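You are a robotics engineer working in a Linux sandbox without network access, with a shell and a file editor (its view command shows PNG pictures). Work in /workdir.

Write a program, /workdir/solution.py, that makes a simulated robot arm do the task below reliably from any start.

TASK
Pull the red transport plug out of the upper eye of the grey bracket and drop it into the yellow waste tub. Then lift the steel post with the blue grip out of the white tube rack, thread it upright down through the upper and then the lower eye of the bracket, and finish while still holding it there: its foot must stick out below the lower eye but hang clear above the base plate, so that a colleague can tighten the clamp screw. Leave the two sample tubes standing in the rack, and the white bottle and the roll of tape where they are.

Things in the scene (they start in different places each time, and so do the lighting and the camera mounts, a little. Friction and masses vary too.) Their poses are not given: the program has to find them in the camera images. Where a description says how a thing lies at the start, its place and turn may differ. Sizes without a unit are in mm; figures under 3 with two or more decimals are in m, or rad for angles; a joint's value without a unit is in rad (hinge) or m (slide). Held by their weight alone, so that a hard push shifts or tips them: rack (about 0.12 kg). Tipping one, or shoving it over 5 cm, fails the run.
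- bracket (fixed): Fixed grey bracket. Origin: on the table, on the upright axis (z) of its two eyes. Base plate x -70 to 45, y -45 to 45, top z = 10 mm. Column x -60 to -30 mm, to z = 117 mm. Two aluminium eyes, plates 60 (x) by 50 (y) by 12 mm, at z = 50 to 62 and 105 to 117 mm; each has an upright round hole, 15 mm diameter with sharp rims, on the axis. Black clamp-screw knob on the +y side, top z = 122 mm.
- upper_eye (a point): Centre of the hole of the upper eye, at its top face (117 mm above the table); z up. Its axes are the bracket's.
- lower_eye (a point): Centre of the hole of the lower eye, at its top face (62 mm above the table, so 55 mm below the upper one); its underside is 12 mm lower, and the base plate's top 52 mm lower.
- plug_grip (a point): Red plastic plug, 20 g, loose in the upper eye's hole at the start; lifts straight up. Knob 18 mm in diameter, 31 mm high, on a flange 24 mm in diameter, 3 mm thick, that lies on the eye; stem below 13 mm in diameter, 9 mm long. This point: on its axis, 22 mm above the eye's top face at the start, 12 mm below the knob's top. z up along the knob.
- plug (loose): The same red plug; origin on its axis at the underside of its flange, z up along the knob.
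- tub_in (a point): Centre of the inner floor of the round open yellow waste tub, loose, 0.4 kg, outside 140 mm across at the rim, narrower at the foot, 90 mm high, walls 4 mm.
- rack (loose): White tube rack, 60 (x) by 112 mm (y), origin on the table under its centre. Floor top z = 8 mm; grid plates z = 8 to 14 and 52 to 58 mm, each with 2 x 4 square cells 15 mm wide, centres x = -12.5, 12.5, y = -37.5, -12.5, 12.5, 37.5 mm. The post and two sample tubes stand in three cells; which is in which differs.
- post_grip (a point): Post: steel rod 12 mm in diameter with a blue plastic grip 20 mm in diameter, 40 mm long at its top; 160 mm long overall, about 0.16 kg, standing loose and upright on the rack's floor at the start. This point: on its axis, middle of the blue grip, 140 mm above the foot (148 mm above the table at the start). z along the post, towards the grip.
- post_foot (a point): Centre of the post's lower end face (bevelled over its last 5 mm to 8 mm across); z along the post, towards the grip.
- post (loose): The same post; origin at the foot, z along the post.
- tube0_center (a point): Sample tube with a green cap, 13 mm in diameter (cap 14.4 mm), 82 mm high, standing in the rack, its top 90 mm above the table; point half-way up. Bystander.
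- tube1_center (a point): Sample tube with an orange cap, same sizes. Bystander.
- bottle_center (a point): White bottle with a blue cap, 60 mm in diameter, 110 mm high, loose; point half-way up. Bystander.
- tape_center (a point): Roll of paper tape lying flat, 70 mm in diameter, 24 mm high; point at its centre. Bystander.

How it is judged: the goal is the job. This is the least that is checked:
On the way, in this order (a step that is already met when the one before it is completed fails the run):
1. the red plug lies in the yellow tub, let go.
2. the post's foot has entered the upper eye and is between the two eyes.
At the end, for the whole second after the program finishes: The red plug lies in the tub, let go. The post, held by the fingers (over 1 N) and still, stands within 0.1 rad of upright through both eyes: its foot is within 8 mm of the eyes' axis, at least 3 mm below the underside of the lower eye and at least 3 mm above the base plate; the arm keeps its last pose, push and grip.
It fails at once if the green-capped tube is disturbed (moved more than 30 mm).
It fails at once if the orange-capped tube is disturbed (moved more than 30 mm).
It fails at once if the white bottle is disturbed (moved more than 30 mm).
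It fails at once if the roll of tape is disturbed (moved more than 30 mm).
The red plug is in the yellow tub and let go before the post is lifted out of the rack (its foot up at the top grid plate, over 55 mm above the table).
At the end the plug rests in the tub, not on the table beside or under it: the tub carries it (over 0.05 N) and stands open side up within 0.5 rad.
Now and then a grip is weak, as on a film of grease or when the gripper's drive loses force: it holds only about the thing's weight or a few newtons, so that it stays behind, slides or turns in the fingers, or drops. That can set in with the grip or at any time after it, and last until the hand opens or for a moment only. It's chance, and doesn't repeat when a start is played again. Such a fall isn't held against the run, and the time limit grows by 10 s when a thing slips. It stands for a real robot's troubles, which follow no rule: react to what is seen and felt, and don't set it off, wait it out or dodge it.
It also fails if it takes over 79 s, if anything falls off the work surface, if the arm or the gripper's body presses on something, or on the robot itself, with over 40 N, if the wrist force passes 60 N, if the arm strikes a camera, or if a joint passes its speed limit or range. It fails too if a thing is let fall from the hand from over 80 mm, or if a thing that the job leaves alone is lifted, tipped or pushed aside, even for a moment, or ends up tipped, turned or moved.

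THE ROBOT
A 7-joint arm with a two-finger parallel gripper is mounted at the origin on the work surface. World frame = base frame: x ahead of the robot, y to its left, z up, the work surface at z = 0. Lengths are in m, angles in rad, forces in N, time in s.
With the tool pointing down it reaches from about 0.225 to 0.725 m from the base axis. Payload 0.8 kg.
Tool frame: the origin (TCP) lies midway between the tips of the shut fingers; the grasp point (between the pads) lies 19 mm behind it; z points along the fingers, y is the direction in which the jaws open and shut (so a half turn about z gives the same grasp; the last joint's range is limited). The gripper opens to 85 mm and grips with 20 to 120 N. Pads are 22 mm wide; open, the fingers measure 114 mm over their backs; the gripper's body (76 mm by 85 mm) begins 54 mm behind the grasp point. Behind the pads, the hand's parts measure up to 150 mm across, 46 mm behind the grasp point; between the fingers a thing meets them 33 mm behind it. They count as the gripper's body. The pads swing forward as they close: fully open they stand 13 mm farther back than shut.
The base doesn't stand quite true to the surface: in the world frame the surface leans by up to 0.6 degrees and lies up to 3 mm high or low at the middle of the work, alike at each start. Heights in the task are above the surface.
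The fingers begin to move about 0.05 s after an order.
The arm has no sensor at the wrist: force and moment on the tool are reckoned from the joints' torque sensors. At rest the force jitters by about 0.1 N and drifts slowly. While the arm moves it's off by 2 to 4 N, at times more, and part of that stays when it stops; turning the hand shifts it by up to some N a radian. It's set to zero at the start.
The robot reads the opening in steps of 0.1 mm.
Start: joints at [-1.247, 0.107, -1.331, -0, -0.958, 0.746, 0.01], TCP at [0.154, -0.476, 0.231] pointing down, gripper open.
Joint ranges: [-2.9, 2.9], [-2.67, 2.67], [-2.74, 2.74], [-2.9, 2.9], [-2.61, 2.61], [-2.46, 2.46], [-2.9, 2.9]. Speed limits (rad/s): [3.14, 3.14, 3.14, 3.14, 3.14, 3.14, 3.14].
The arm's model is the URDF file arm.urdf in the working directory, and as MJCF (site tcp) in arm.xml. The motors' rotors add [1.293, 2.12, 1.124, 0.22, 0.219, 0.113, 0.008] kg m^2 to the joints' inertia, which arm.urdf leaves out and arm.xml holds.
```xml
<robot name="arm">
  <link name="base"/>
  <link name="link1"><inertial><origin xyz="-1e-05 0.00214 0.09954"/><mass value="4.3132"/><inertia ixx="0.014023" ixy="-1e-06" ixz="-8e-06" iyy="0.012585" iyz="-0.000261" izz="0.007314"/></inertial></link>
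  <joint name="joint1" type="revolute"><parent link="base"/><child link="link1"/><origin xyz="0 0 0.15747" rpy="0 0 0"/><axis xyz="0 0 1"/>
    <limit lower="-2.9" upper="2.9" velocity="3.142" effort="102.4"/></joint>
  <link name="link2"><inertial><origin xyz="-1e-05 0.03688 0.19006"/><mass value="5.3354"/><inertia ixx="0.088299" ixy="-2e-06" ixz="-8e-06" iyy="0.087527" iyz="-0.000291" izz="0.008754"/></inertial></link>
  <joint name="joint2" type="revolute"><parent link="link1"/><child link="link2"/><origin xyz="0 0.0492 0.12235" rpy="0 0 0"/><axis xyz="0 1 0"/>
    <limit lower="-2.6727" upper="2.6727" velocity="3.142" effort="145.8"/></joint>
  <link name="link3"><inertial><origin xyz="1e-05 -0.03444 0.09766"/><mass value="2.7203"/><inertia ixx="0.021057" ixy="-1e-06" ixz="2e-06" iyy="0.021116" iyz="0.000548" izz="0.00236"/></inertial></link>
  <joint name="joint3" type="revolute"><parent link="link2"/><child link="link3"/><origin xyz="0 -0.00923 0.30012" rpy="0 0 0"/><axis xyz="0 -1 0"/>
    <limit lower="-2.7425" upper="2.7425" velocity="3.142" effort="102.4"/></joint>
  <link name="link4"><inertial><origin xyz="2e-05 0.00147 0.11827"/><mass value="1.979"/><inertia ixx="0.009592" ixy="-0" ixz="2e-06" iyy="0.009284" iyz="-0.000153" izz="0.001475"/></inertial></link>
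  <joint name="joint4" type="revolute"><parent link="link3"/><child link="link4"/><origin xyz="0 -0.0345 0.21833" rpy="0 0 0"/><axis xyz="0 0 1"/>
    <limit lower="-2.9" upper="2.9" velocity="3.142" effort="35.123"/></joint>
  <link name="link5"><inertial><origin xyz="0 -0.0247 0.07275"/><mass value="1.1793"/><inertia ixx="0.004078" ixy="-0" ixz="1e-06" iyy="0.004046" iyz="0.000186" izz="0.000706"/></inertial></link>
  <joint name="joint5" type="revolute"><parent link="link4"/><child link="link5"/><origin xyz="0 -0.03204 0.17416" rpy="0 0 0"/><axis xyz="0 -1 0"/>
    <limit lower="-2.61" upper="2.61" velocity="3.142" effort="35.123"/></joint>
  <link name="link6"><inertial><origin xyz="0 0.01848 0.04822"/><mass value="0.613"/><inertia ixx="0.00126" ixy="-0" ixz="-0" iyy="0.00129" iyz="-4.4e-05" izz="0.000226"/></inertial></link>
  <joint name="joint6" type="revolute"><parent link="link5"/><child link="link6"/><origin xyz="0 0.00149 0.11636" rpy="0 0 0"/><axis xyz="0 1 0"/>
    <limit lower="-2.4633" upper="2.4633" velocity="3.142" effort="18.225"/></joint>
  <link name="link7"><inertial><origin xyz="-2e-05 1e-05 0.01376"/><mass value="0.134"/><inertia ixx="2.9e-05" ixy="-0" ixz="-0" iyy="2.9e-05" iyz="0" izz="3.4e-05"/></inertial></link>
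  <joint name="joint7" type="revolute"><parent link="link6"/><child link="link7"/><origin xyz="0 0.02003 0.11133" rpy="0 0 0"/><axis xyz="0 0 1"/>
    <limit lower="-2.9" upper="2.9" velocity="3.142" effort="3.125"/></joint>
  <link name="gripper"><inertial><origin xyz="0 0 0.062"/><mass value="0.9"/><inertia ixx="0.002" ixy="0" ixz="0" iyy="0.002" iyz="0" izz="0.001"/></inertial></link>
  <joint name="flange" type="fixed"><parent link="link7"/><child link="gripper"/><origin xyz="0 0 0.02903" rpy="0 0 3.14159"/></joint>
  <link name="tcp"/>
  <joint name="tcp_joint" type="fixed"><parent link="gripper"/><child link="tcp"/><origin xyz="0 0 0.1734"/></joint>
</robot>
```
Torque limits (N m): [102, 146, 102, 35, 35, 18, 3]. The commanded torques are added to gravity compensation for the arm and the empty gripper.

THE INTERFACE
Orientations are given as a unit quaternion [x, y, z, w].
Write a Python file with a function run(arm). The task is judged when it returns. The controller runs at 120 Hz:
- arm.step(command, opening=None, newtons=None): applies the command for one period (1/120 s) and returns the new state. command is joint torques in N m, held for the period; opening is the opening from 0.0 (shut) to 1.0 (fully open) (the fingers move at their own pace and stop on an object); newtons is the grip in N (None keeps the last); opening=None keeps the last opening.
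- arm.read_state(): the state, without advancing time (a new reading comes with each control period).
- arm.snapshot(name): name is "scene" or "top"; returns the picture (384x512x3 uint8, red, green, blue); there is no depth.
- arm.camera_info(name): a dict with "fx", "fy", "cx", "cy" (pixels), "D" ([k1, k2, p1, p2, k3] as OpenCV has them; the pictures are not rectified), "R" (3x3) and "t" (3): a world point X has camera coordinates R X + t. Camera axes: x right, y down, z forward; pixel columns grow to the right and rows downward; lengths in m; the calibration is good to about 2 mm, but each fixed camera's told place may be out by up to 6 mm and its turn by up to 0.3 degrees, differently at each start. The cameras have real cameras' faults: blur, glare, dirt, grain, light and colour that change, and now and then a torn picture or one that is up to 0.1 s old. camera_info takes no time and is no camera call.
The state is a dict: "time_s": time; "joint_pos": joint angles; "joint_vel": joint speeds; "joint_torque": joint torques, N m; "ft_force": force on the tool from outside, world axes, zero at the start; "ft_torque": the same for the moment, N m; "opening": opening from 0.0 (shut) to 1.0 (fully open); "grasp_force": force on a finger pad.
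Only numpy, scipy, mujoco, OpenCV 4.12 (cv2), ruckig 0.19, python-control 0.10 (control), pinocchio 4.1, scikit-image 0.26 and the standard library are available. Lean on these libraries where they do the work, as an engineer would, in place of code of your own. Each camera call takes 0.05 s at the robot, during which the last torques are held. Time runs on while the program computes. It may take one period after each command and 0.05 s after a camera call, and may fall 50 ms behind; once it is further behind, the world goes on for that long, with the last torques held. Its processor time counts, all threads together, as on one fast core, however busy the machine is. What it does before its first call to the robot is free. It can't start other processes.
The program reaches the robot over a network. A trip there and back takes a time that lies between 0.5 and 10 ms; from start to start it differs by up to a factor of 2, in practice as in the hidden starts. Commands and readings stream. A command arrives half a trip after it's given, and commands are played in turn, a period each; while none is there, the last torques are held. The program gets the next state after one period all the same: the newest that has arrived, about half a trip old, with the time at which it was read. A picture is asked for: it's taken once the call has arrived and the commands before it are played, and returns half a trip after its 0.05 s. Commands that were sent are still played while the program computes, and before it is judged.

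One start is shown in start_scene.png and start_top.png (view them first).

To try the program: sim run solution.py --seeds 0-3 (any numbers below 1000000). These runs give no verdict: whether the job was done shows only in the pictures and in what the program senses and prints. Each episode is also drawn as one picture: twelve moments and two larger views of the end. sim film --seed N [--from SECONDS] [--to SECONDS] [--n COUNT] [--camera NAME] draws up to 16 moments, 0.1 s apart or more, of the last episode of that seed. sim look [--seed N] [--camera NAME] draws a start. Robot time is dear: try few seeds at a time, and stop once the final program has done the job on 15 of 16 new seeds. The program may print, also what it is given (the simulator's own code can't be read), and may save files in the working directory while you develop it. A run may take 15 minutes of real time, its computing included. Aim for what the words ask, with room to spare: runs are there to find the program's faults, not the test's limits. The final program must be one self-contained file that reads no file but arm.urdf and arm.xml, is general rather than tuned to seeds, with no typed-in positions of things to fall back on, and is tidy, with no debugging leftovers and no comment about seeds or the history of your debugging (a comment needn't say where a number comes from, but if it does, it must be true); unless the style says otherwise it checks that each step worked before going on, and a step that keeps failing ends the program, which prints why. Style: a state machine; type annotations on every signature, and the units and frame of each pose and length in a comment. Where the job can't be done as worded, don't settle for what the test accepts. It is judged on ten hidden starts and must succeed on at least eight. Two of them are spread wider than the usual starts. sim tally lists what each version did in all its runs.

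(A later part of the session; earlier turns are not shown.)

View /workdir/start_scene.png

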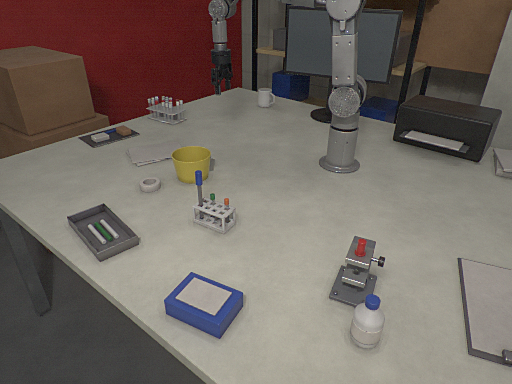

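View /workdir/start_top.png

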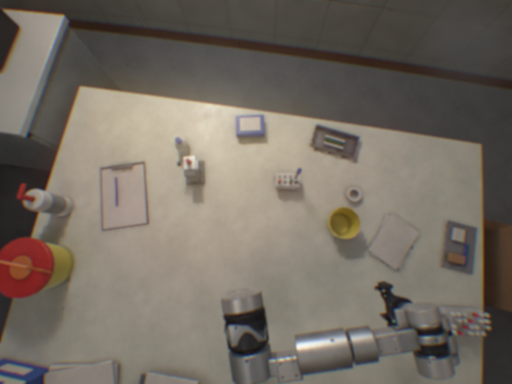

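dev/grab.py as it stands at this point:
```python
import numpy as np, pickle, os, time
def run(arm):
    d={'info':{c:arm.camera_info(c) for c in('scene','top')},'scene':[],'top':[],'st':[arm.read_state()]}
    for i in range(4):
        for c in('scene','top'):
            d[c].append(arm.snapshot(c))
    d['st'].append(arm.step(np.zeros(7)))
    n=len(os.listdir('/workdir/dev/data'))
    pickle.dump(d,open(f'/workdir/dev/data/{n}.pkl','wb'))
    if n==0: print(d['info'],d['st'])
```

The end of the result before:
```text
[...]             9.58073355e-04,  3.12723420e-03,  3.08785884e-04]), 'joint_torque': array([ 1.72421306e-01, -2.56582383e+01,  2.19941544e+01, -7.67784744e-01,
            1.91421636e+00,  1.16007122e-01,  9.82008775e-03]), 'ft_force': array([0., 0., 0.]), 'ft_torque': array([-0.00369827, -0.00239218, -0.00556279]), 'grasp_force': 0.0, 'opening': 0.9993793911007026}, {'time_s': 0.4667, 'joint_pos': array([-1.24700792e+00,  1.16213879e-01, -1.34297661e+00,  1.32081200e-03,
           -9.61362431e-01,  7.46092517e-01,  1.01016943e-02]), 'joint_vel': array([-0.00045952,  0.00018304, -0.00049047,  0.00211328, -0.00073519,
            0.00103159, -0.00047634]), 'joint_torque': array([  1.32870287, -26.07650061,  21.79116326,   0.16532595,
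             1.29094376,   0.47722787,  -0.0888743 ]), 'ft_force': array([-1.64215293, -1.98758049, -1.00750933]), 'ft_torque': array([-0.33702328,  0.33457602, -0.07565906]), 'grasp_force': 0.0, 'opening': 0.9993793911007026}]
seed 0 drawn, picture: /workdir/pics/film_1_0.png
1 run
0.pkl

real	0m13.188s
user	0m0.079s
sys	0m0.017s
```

```bash
cd /workdir; time sim run dev/grab.py --seeds 1-23 | grep -v -e drawn -e peaks | tr '\n' ' '; ls dev/data
```

```text
seed 1: ran (1.78 s) seed 2: ran (1.77 s) seed 3: ran (1.77 s) seed 4: ran (1.76 s) seed 5: ran (1.76 s) seed 6: ran (1.77 s) seed 7: ran (1.78 s) seed 8: ran (1.78 s) seed 9: ran (1.78 s) seed 10: ran (1.78 s) seed 11: ran (1.78 s) seed 12: ran (1.76 s) seed 13: ran (1.77 s) seed 14: ran (1.78 s) seed 15: ran (1.77 s) seed 16: ran (1.76 s) seed 17: ran (1.77 s) seed 18: ran (1.79 s) seed 19: ran (1.77 s) seed 20: ran (1.76 s) seed 21: ran (1.77 s) seed 22: ran (1.78 s) seed 23: ran (1.79 s) 23 run 0.pkl
1.pkl
10.pkl
11.pkl
12.pkl
13.pkl
14.pkl
15.pkl
16.pkl
17.pkl
18.pkl
19.pkl
2.pkl
20.pkl
21.pkl
22.pkl
23.pkl
3.pkl
4.pkl
5.pkl
6.pkl
7.pkl
8.pkl
9.pkl

real	1m40.400s
user	0m0.082s
sys	0m0.047s
```

```bash
cd /workdir; python - <<'E'
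import pickle,numpy as np,cv2
np.set_printoptions(precision=3,suppress=True,linewidth=200)
L={s:cv2.imread(f'dev/looks/scene_{s}.png')[...,::-1].astype(float) for s in range(24)}
for n in range(24):
    d=pickle.load(open(f'dev/data/{n}.pkl','rb'))
    s=min(L,key=lambda s:np.abs(L[s]-d['scene'][0]).mean())
    print(n,s,[(-d['info'][c]['R'].T@d['info'][c]['t']) for c in('scene','top')],d['info']['scene']['D'][0],d['st'][0]['joint_pos'],d['st'][1]['time_s'],d['st'][1]['ft_force'])
d=pickle.load(open('dev/data/0.pkl','rb'))
a=np.mean(d['scene'],0).astype(np.uint8)[140:330,140:420]
b=np.mean(d['top'],0).astype(np.uint8)[110:230,140:364]
cv2.imwrite('dev/z.png',np.vstack([cv2.resize(a,None,fx=4,fy=4,interpolation=cv2.INTER_CUBIC),cv2.resize(b,None,fx=5,fy=5,interpolation=cv2.INTER_CUBIC)])[...,::-1])
E
```

View /workdir/dev/z.png

View /workdir/pics/film_1_0.png

```text
0 0 [array([1.254, 0.538, 0.643]), array([0.269, 0.   , 1.241])] 0.0 [-1.247  0.116 -1.343  0.001 -0.961  0.746  0.01 ] 0.4667 [-1.642 -1.988 -1.008]
1 3 [array([1.243, 0.564, 0.638]), array([ 0.295, -0.011,  1.257])] 0.0 [-1.247  0.116 -1.343  0.001 -0.961  0.746  0.01 ] 0.4667 [-0.155 -0.588 -0.824]
2 1 [array([1.238, 0.559, 0.644]), array([0.268, 0.021, 1.223])] 0.0 [-1.247  0.116 -1.343  0.001 -0.961  0.746  0.01 ] 0.475 [0.185 2.178 0.335]
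3 4 [array([1.267, 0.554, 0.633]), array([ 0.285, -0.008,  1.247])] 0.0 [-1.247  0.116 -1.343  0.001 -0.961  0.746  0.01 ] 0.45 [1.986 0.625 0.32 ]
4 2 [array([1.226, 0.564, 0.638]), array([ 0.266, -0.008,  1.225])] 0.0 [-1.247  0.116 -1.343  0.001 -0.961  0.746  0.01 ] 0.4667 [ 0.931 -1.02   0.15 ]
5 5 [array([1.266, 0.559, 0.64 ]), array([0.272, 0.   , 1.255])] 0.0 [-1.247  0.116 -1.343  0.001 -0.961  0.746  0.01 ] 0.45 [ 1.306 -0.131  0.945]
6 6 [array([1.256, 0.566, 0.648]), array([0.263, 0.005, 1.222])] 0.0 [-1.247  0.116 -1.343  0.001 -0.961  0.746  0.01 ] 0.4667 [ 0.034  1.173 -0.499]
7 7 [array([1.229, 0.544, 0.618]), array([0.253, 0.   , 1.232])] 0.0 [-1.247  0.116 -1.343  0.001 -0.961  0.746  0.01 ] 0.475 [ 0.136 -0.33   0.247]
8 8 [array([1.253, 0.577, 0.637]), array([0.268, 0.015, 1.258])] 0.0 [-1.247  0.116 -1.343  0.001 -0.961  0.746  0.01 ] 0.475 [ 2.702  2.153 -0.723]
9 9 [array([1.225, 0.558, 0.647]), array([ 0.283, -0.005,  1.24 ])] 0.0 [-1.247  0.116 -1.343  0.001 -0.961  0.746  0.01 ] 0.475 [-1.389 -1.118 -0.879]
10 10 [array([1.264, 0.551, 0.621]), array([ 0.264, -0.007,  1.244])] 0.0 [-1.247  0.116 -1.343  0.001 -0.961  0.746  0.01 ] 0.475 [-0.756 -0.36  -0.066]
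11 11 [array([1.236, 0.553, 0.651]), array([0.279, 0.002, 1.258])] 0.0 [-1.247  0.116 -1.343  0.001 -0.961  0.746  0.01 ] 0.475 [ 0.507 -2.589  0.398]
12 12 [array([1.266, 0.568, 0.622]), array([0.276, 0.014, 1.229])] 0.0 [-1.247  0.116 -1.343  0.001 -0.961  0.746  0.01 ] 0.45 [-2.667  0.698 -1.16 ]
13 14 [array([1.228, 0.576, 0.656]), array([0.297, 0.016, 1.232])] 0.0 [-1.247  0.116 -1.343  0.001 -0.961  0.746  0.01 ] 0.475 [ 1.452  0.567 -1.019]
14 13 [array([1.226, 0.57 , 0.62 ]), array([0.292, 0.011, 1.252])] 0.0 [-1.247  0.116 -1.343  0.001 -0.961  0.746  0.01 ] 0.4667 [2.082 1.87  2.443]
15 15 [array([1.235, 0.548, 0.613]), array([ 0.298, -0.011,  1.251])] 0.0 [-1.247  0.116 -1.343  0.001 -0.961  0.746  0.01 ] 0.4583 [-0.166 -0.548  0.074]
16 16 [array([1.24 , 0.571, 0.629]), array([0.255, 0.001, 1.222])] 0.0 [-1.247  0.116 -1.343  0.001 -0.961  0.746  0.01 ] 0.45 [ 0.812 -0.373  0.462]
17 17 [array([1.237, 0.56 , 0.622]), array([0.272, 0.029, 1.252])] 0.0 [-1.247  0.116 -1.343  0.001 -0.961  0.746  0.01 ] 0.4667 [ 0.416 -0.545  0.793]
18 19 [array([1.263, 0.555, 0.633]), array([0.29 , 0.002, 1.247])] 0.0 [-1.247  0.116 -1.343  0.001 -0.961  0.746  0.01 ] 0.4667 [ 0.945  1.229 -1.075]
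19 18 [array([1.262, 0.559, 0.647]), array([0.299, 0.006, 1.242])] 0.0 [-1.247  0.116 -1.343  0.001 -0.961  0.746  0.01 ] 0.4833 [-0.371 -0.414  0.987]
20 20 [array([1.231, 0.559, 0.627]), array([0.267, 0.018, 1.265])] 0.0 [-1.247  0.116 -1.343  0.001 -0.961  0.746  0.01 ] 0.45 [-0.081  0.178  0.697]
21 21 [array([1.261, 0.569, 0.636]), array([0.294, 0.014, 1.262])] 0.0 [-1.247  0.116 -1.343  0.001 -0.961  0.746  0.01 ] 0.4583 [ 1.138  0.536 -0.064]
22 22 [array([1.263, 0.565, 0.65 ]), array([ 0.263, -0.009,  1.236])] 0.0 [-1.247  0.116 -1.343  0.001 -0.961  0.746  0.01 ] 0.475 [-1.578 -0.245  0.689]
23 23 [array([1.256, 0.548, 0.621]), array([ 0.275, -0.016,  1.228])] 0.0 [-1.247  0.116 -1.343  0.001 -0.961  0.746  0.01 ] 0.4833 [-1.444  0.766  0.548]
```

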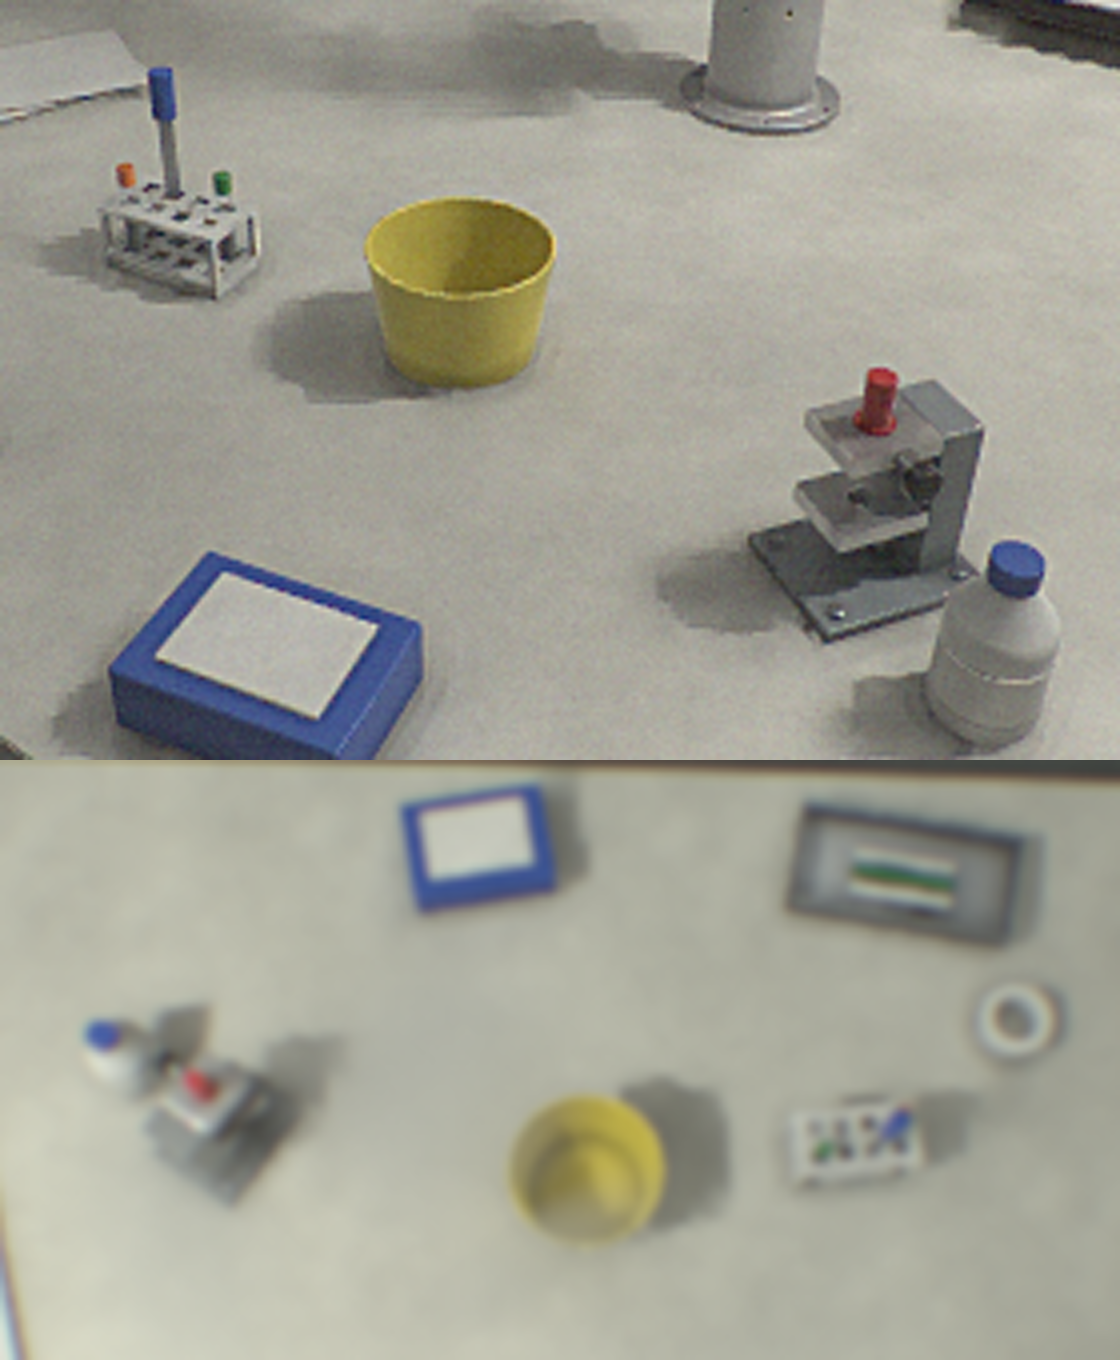

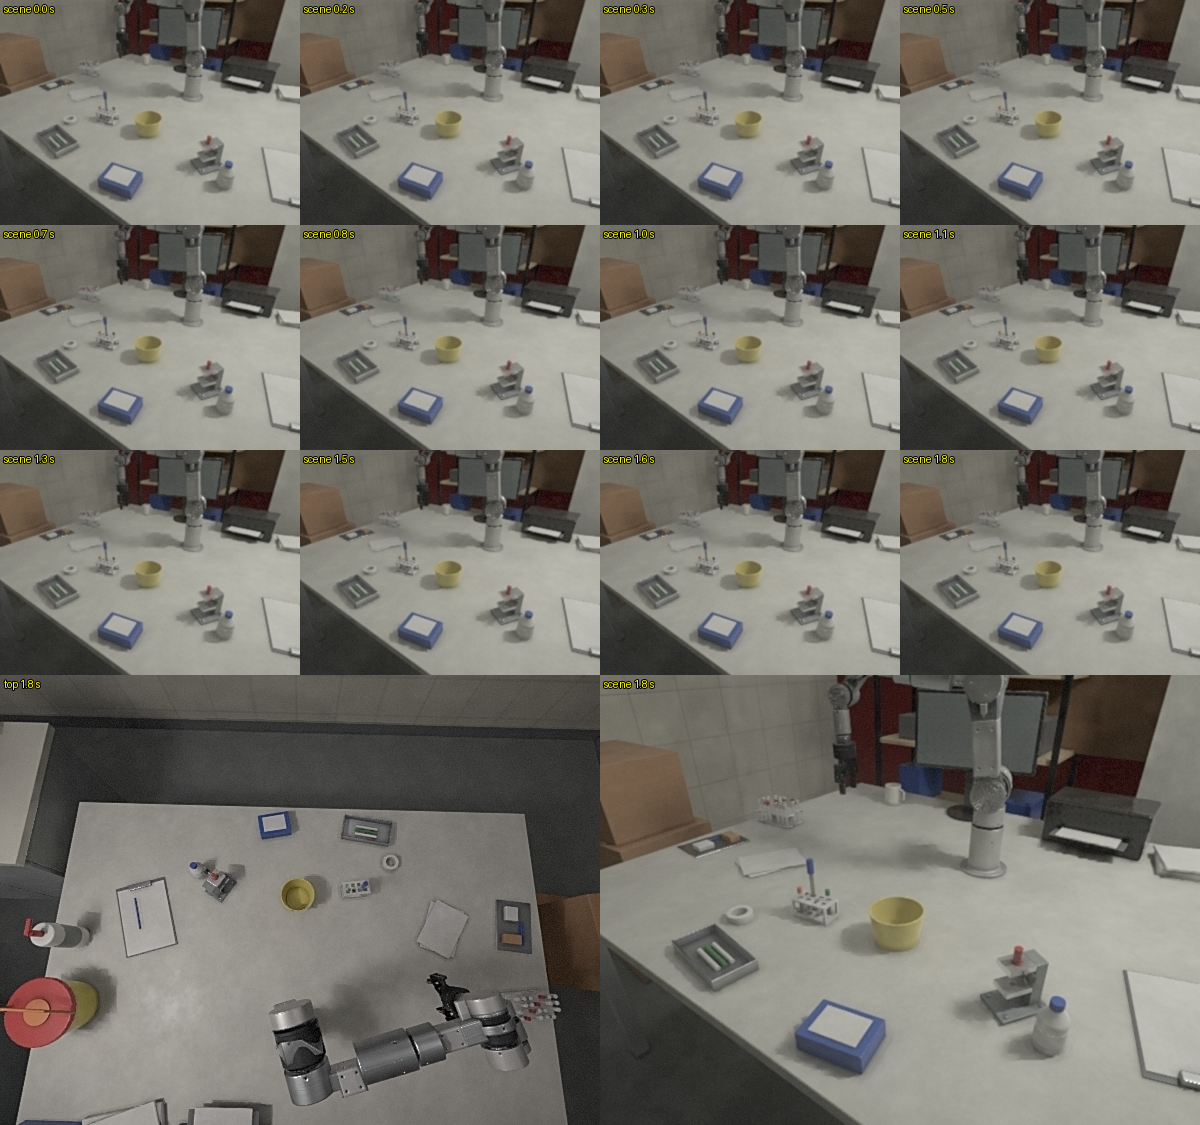

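```bash
cd /workdir; cat > dev/sysid.py <<'E'
import numpy as np, pickle, mujoco
m=mujoco.MjModel.from_xml_path('arm.xml'); d=mujoco.MjData(m)
def run(arm):
    s=arm.read_state(); q0=s['joint_pos'].copy(); log=[]; rng=np.random.default_rng(0)
    M=np.zeros((7,7)); amp=np.array([5,6,4,1.5,1.5,0.8,0.15]); ex=np.zeros(7)
    D=np.array([0.9,0.1,0.2,0.2,-0.2,0.2,0.9])
    for k in range(120*10):
        t=k/120; w=2*np.pi/5
        qd=q0+D*(1-np.cos(w*t))/2; vd=D*w*np.sin(w*t)/2; ad=D*w*w*np.cos(w*t)/2
        d.qpos[:]=s['joint_pos']; mujoco.mj_forward(m,d); mujoco.mj_fullM(m,d,M) if False else None
        for i in range(7):
            e=np.zeros(7); e[i]=1; r=np.zeros(7); mujoco.mj_mulM(m,d,r,e); M[:,i]=r
        u=M@(ad+100*(qd-s['joint_pos'])+16*(vd-s['joint_vel']))
        u[6]+=3*(qd[6]-s['joint_pos'][6])
        if t>5:
            if k%2==0: ex=amp*rng.choice([-1,1],7)
            u=u+ex
        s=arm.step(u, opening=(0.0 if 1<t<3 else 1.0), newtons=40)
        log.append(dict(s,u=u,qd=qd,vd=vd))
    pickle.dump(log,open('/workdir/dev/sysid.pkl','wb'))
E
sim run dev/sysid.py --seeds 0; python -c "import matplotlib; print(matplotlib.__version__)"
```

```text
seed 0: ran (11.31 s)
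  peaks (forces smoothed over 0.04 s; joint_speed as a share of its limit): {'wrist_N': 3.36, 'joint_speed': 0.46}
seed 0 drawn, picture: /workdir/pics/film_25_0.png
1 run
3.11.2
```

```bash
cd /workdir; cat > dev/p1.py <<'E'
import pickle,numpy as np,matplotlib.pyplot as plt,mujoco
L=pickle.load(open('dev/sysid.pkl','rb')); g=lambda k:np.array([l[k] for l in L])
m=mujoco.MjModel.from_xml_path('arm.xml'); d=mujoco.MjData(m)
t=g('time_s');q=g('joint_pos');v=g('joint_vel');u=g('u');T=g('joint_torque')
G=[]
for x in q: d.qpos[:]=x; mujoco.mj_forward(m,d); G.append(d.qfrc_bias.copy())
G=np.array(G)
f,a=plt.subplots(8,3,figsize=(20,16))
for j in range(7):
    a[j,0].plot(t,g('qd')[:,j]-q[:,j]);a[j,1].plot(t,v[:,j],t,g('vd')[:,j]);a[j,2].plot(t,u[:,j],t,T[:,j]-G[:,j])
a[7,0].plot(t,g('ft_force'));a[7,1].plot(t,g('opening'));a[7,2].plot(t,g('grasp_force'))
plt.tight_layout();plt.savefig('dev/z.png',dpi=90);print(t[:12],np.unique(np.round(np.diff(t),4),return_counts=True))
E
python dev/p1.py
```

View /workdir/dev/z.png

```text
[0.0083 0.0167 0.025  0.0333 0.0417 0.05   0.0583 0.0667 0.075  0.0833
 0.0917 0.1   ] (array([0.0083, 0.0084]), array([799, 400]))
```

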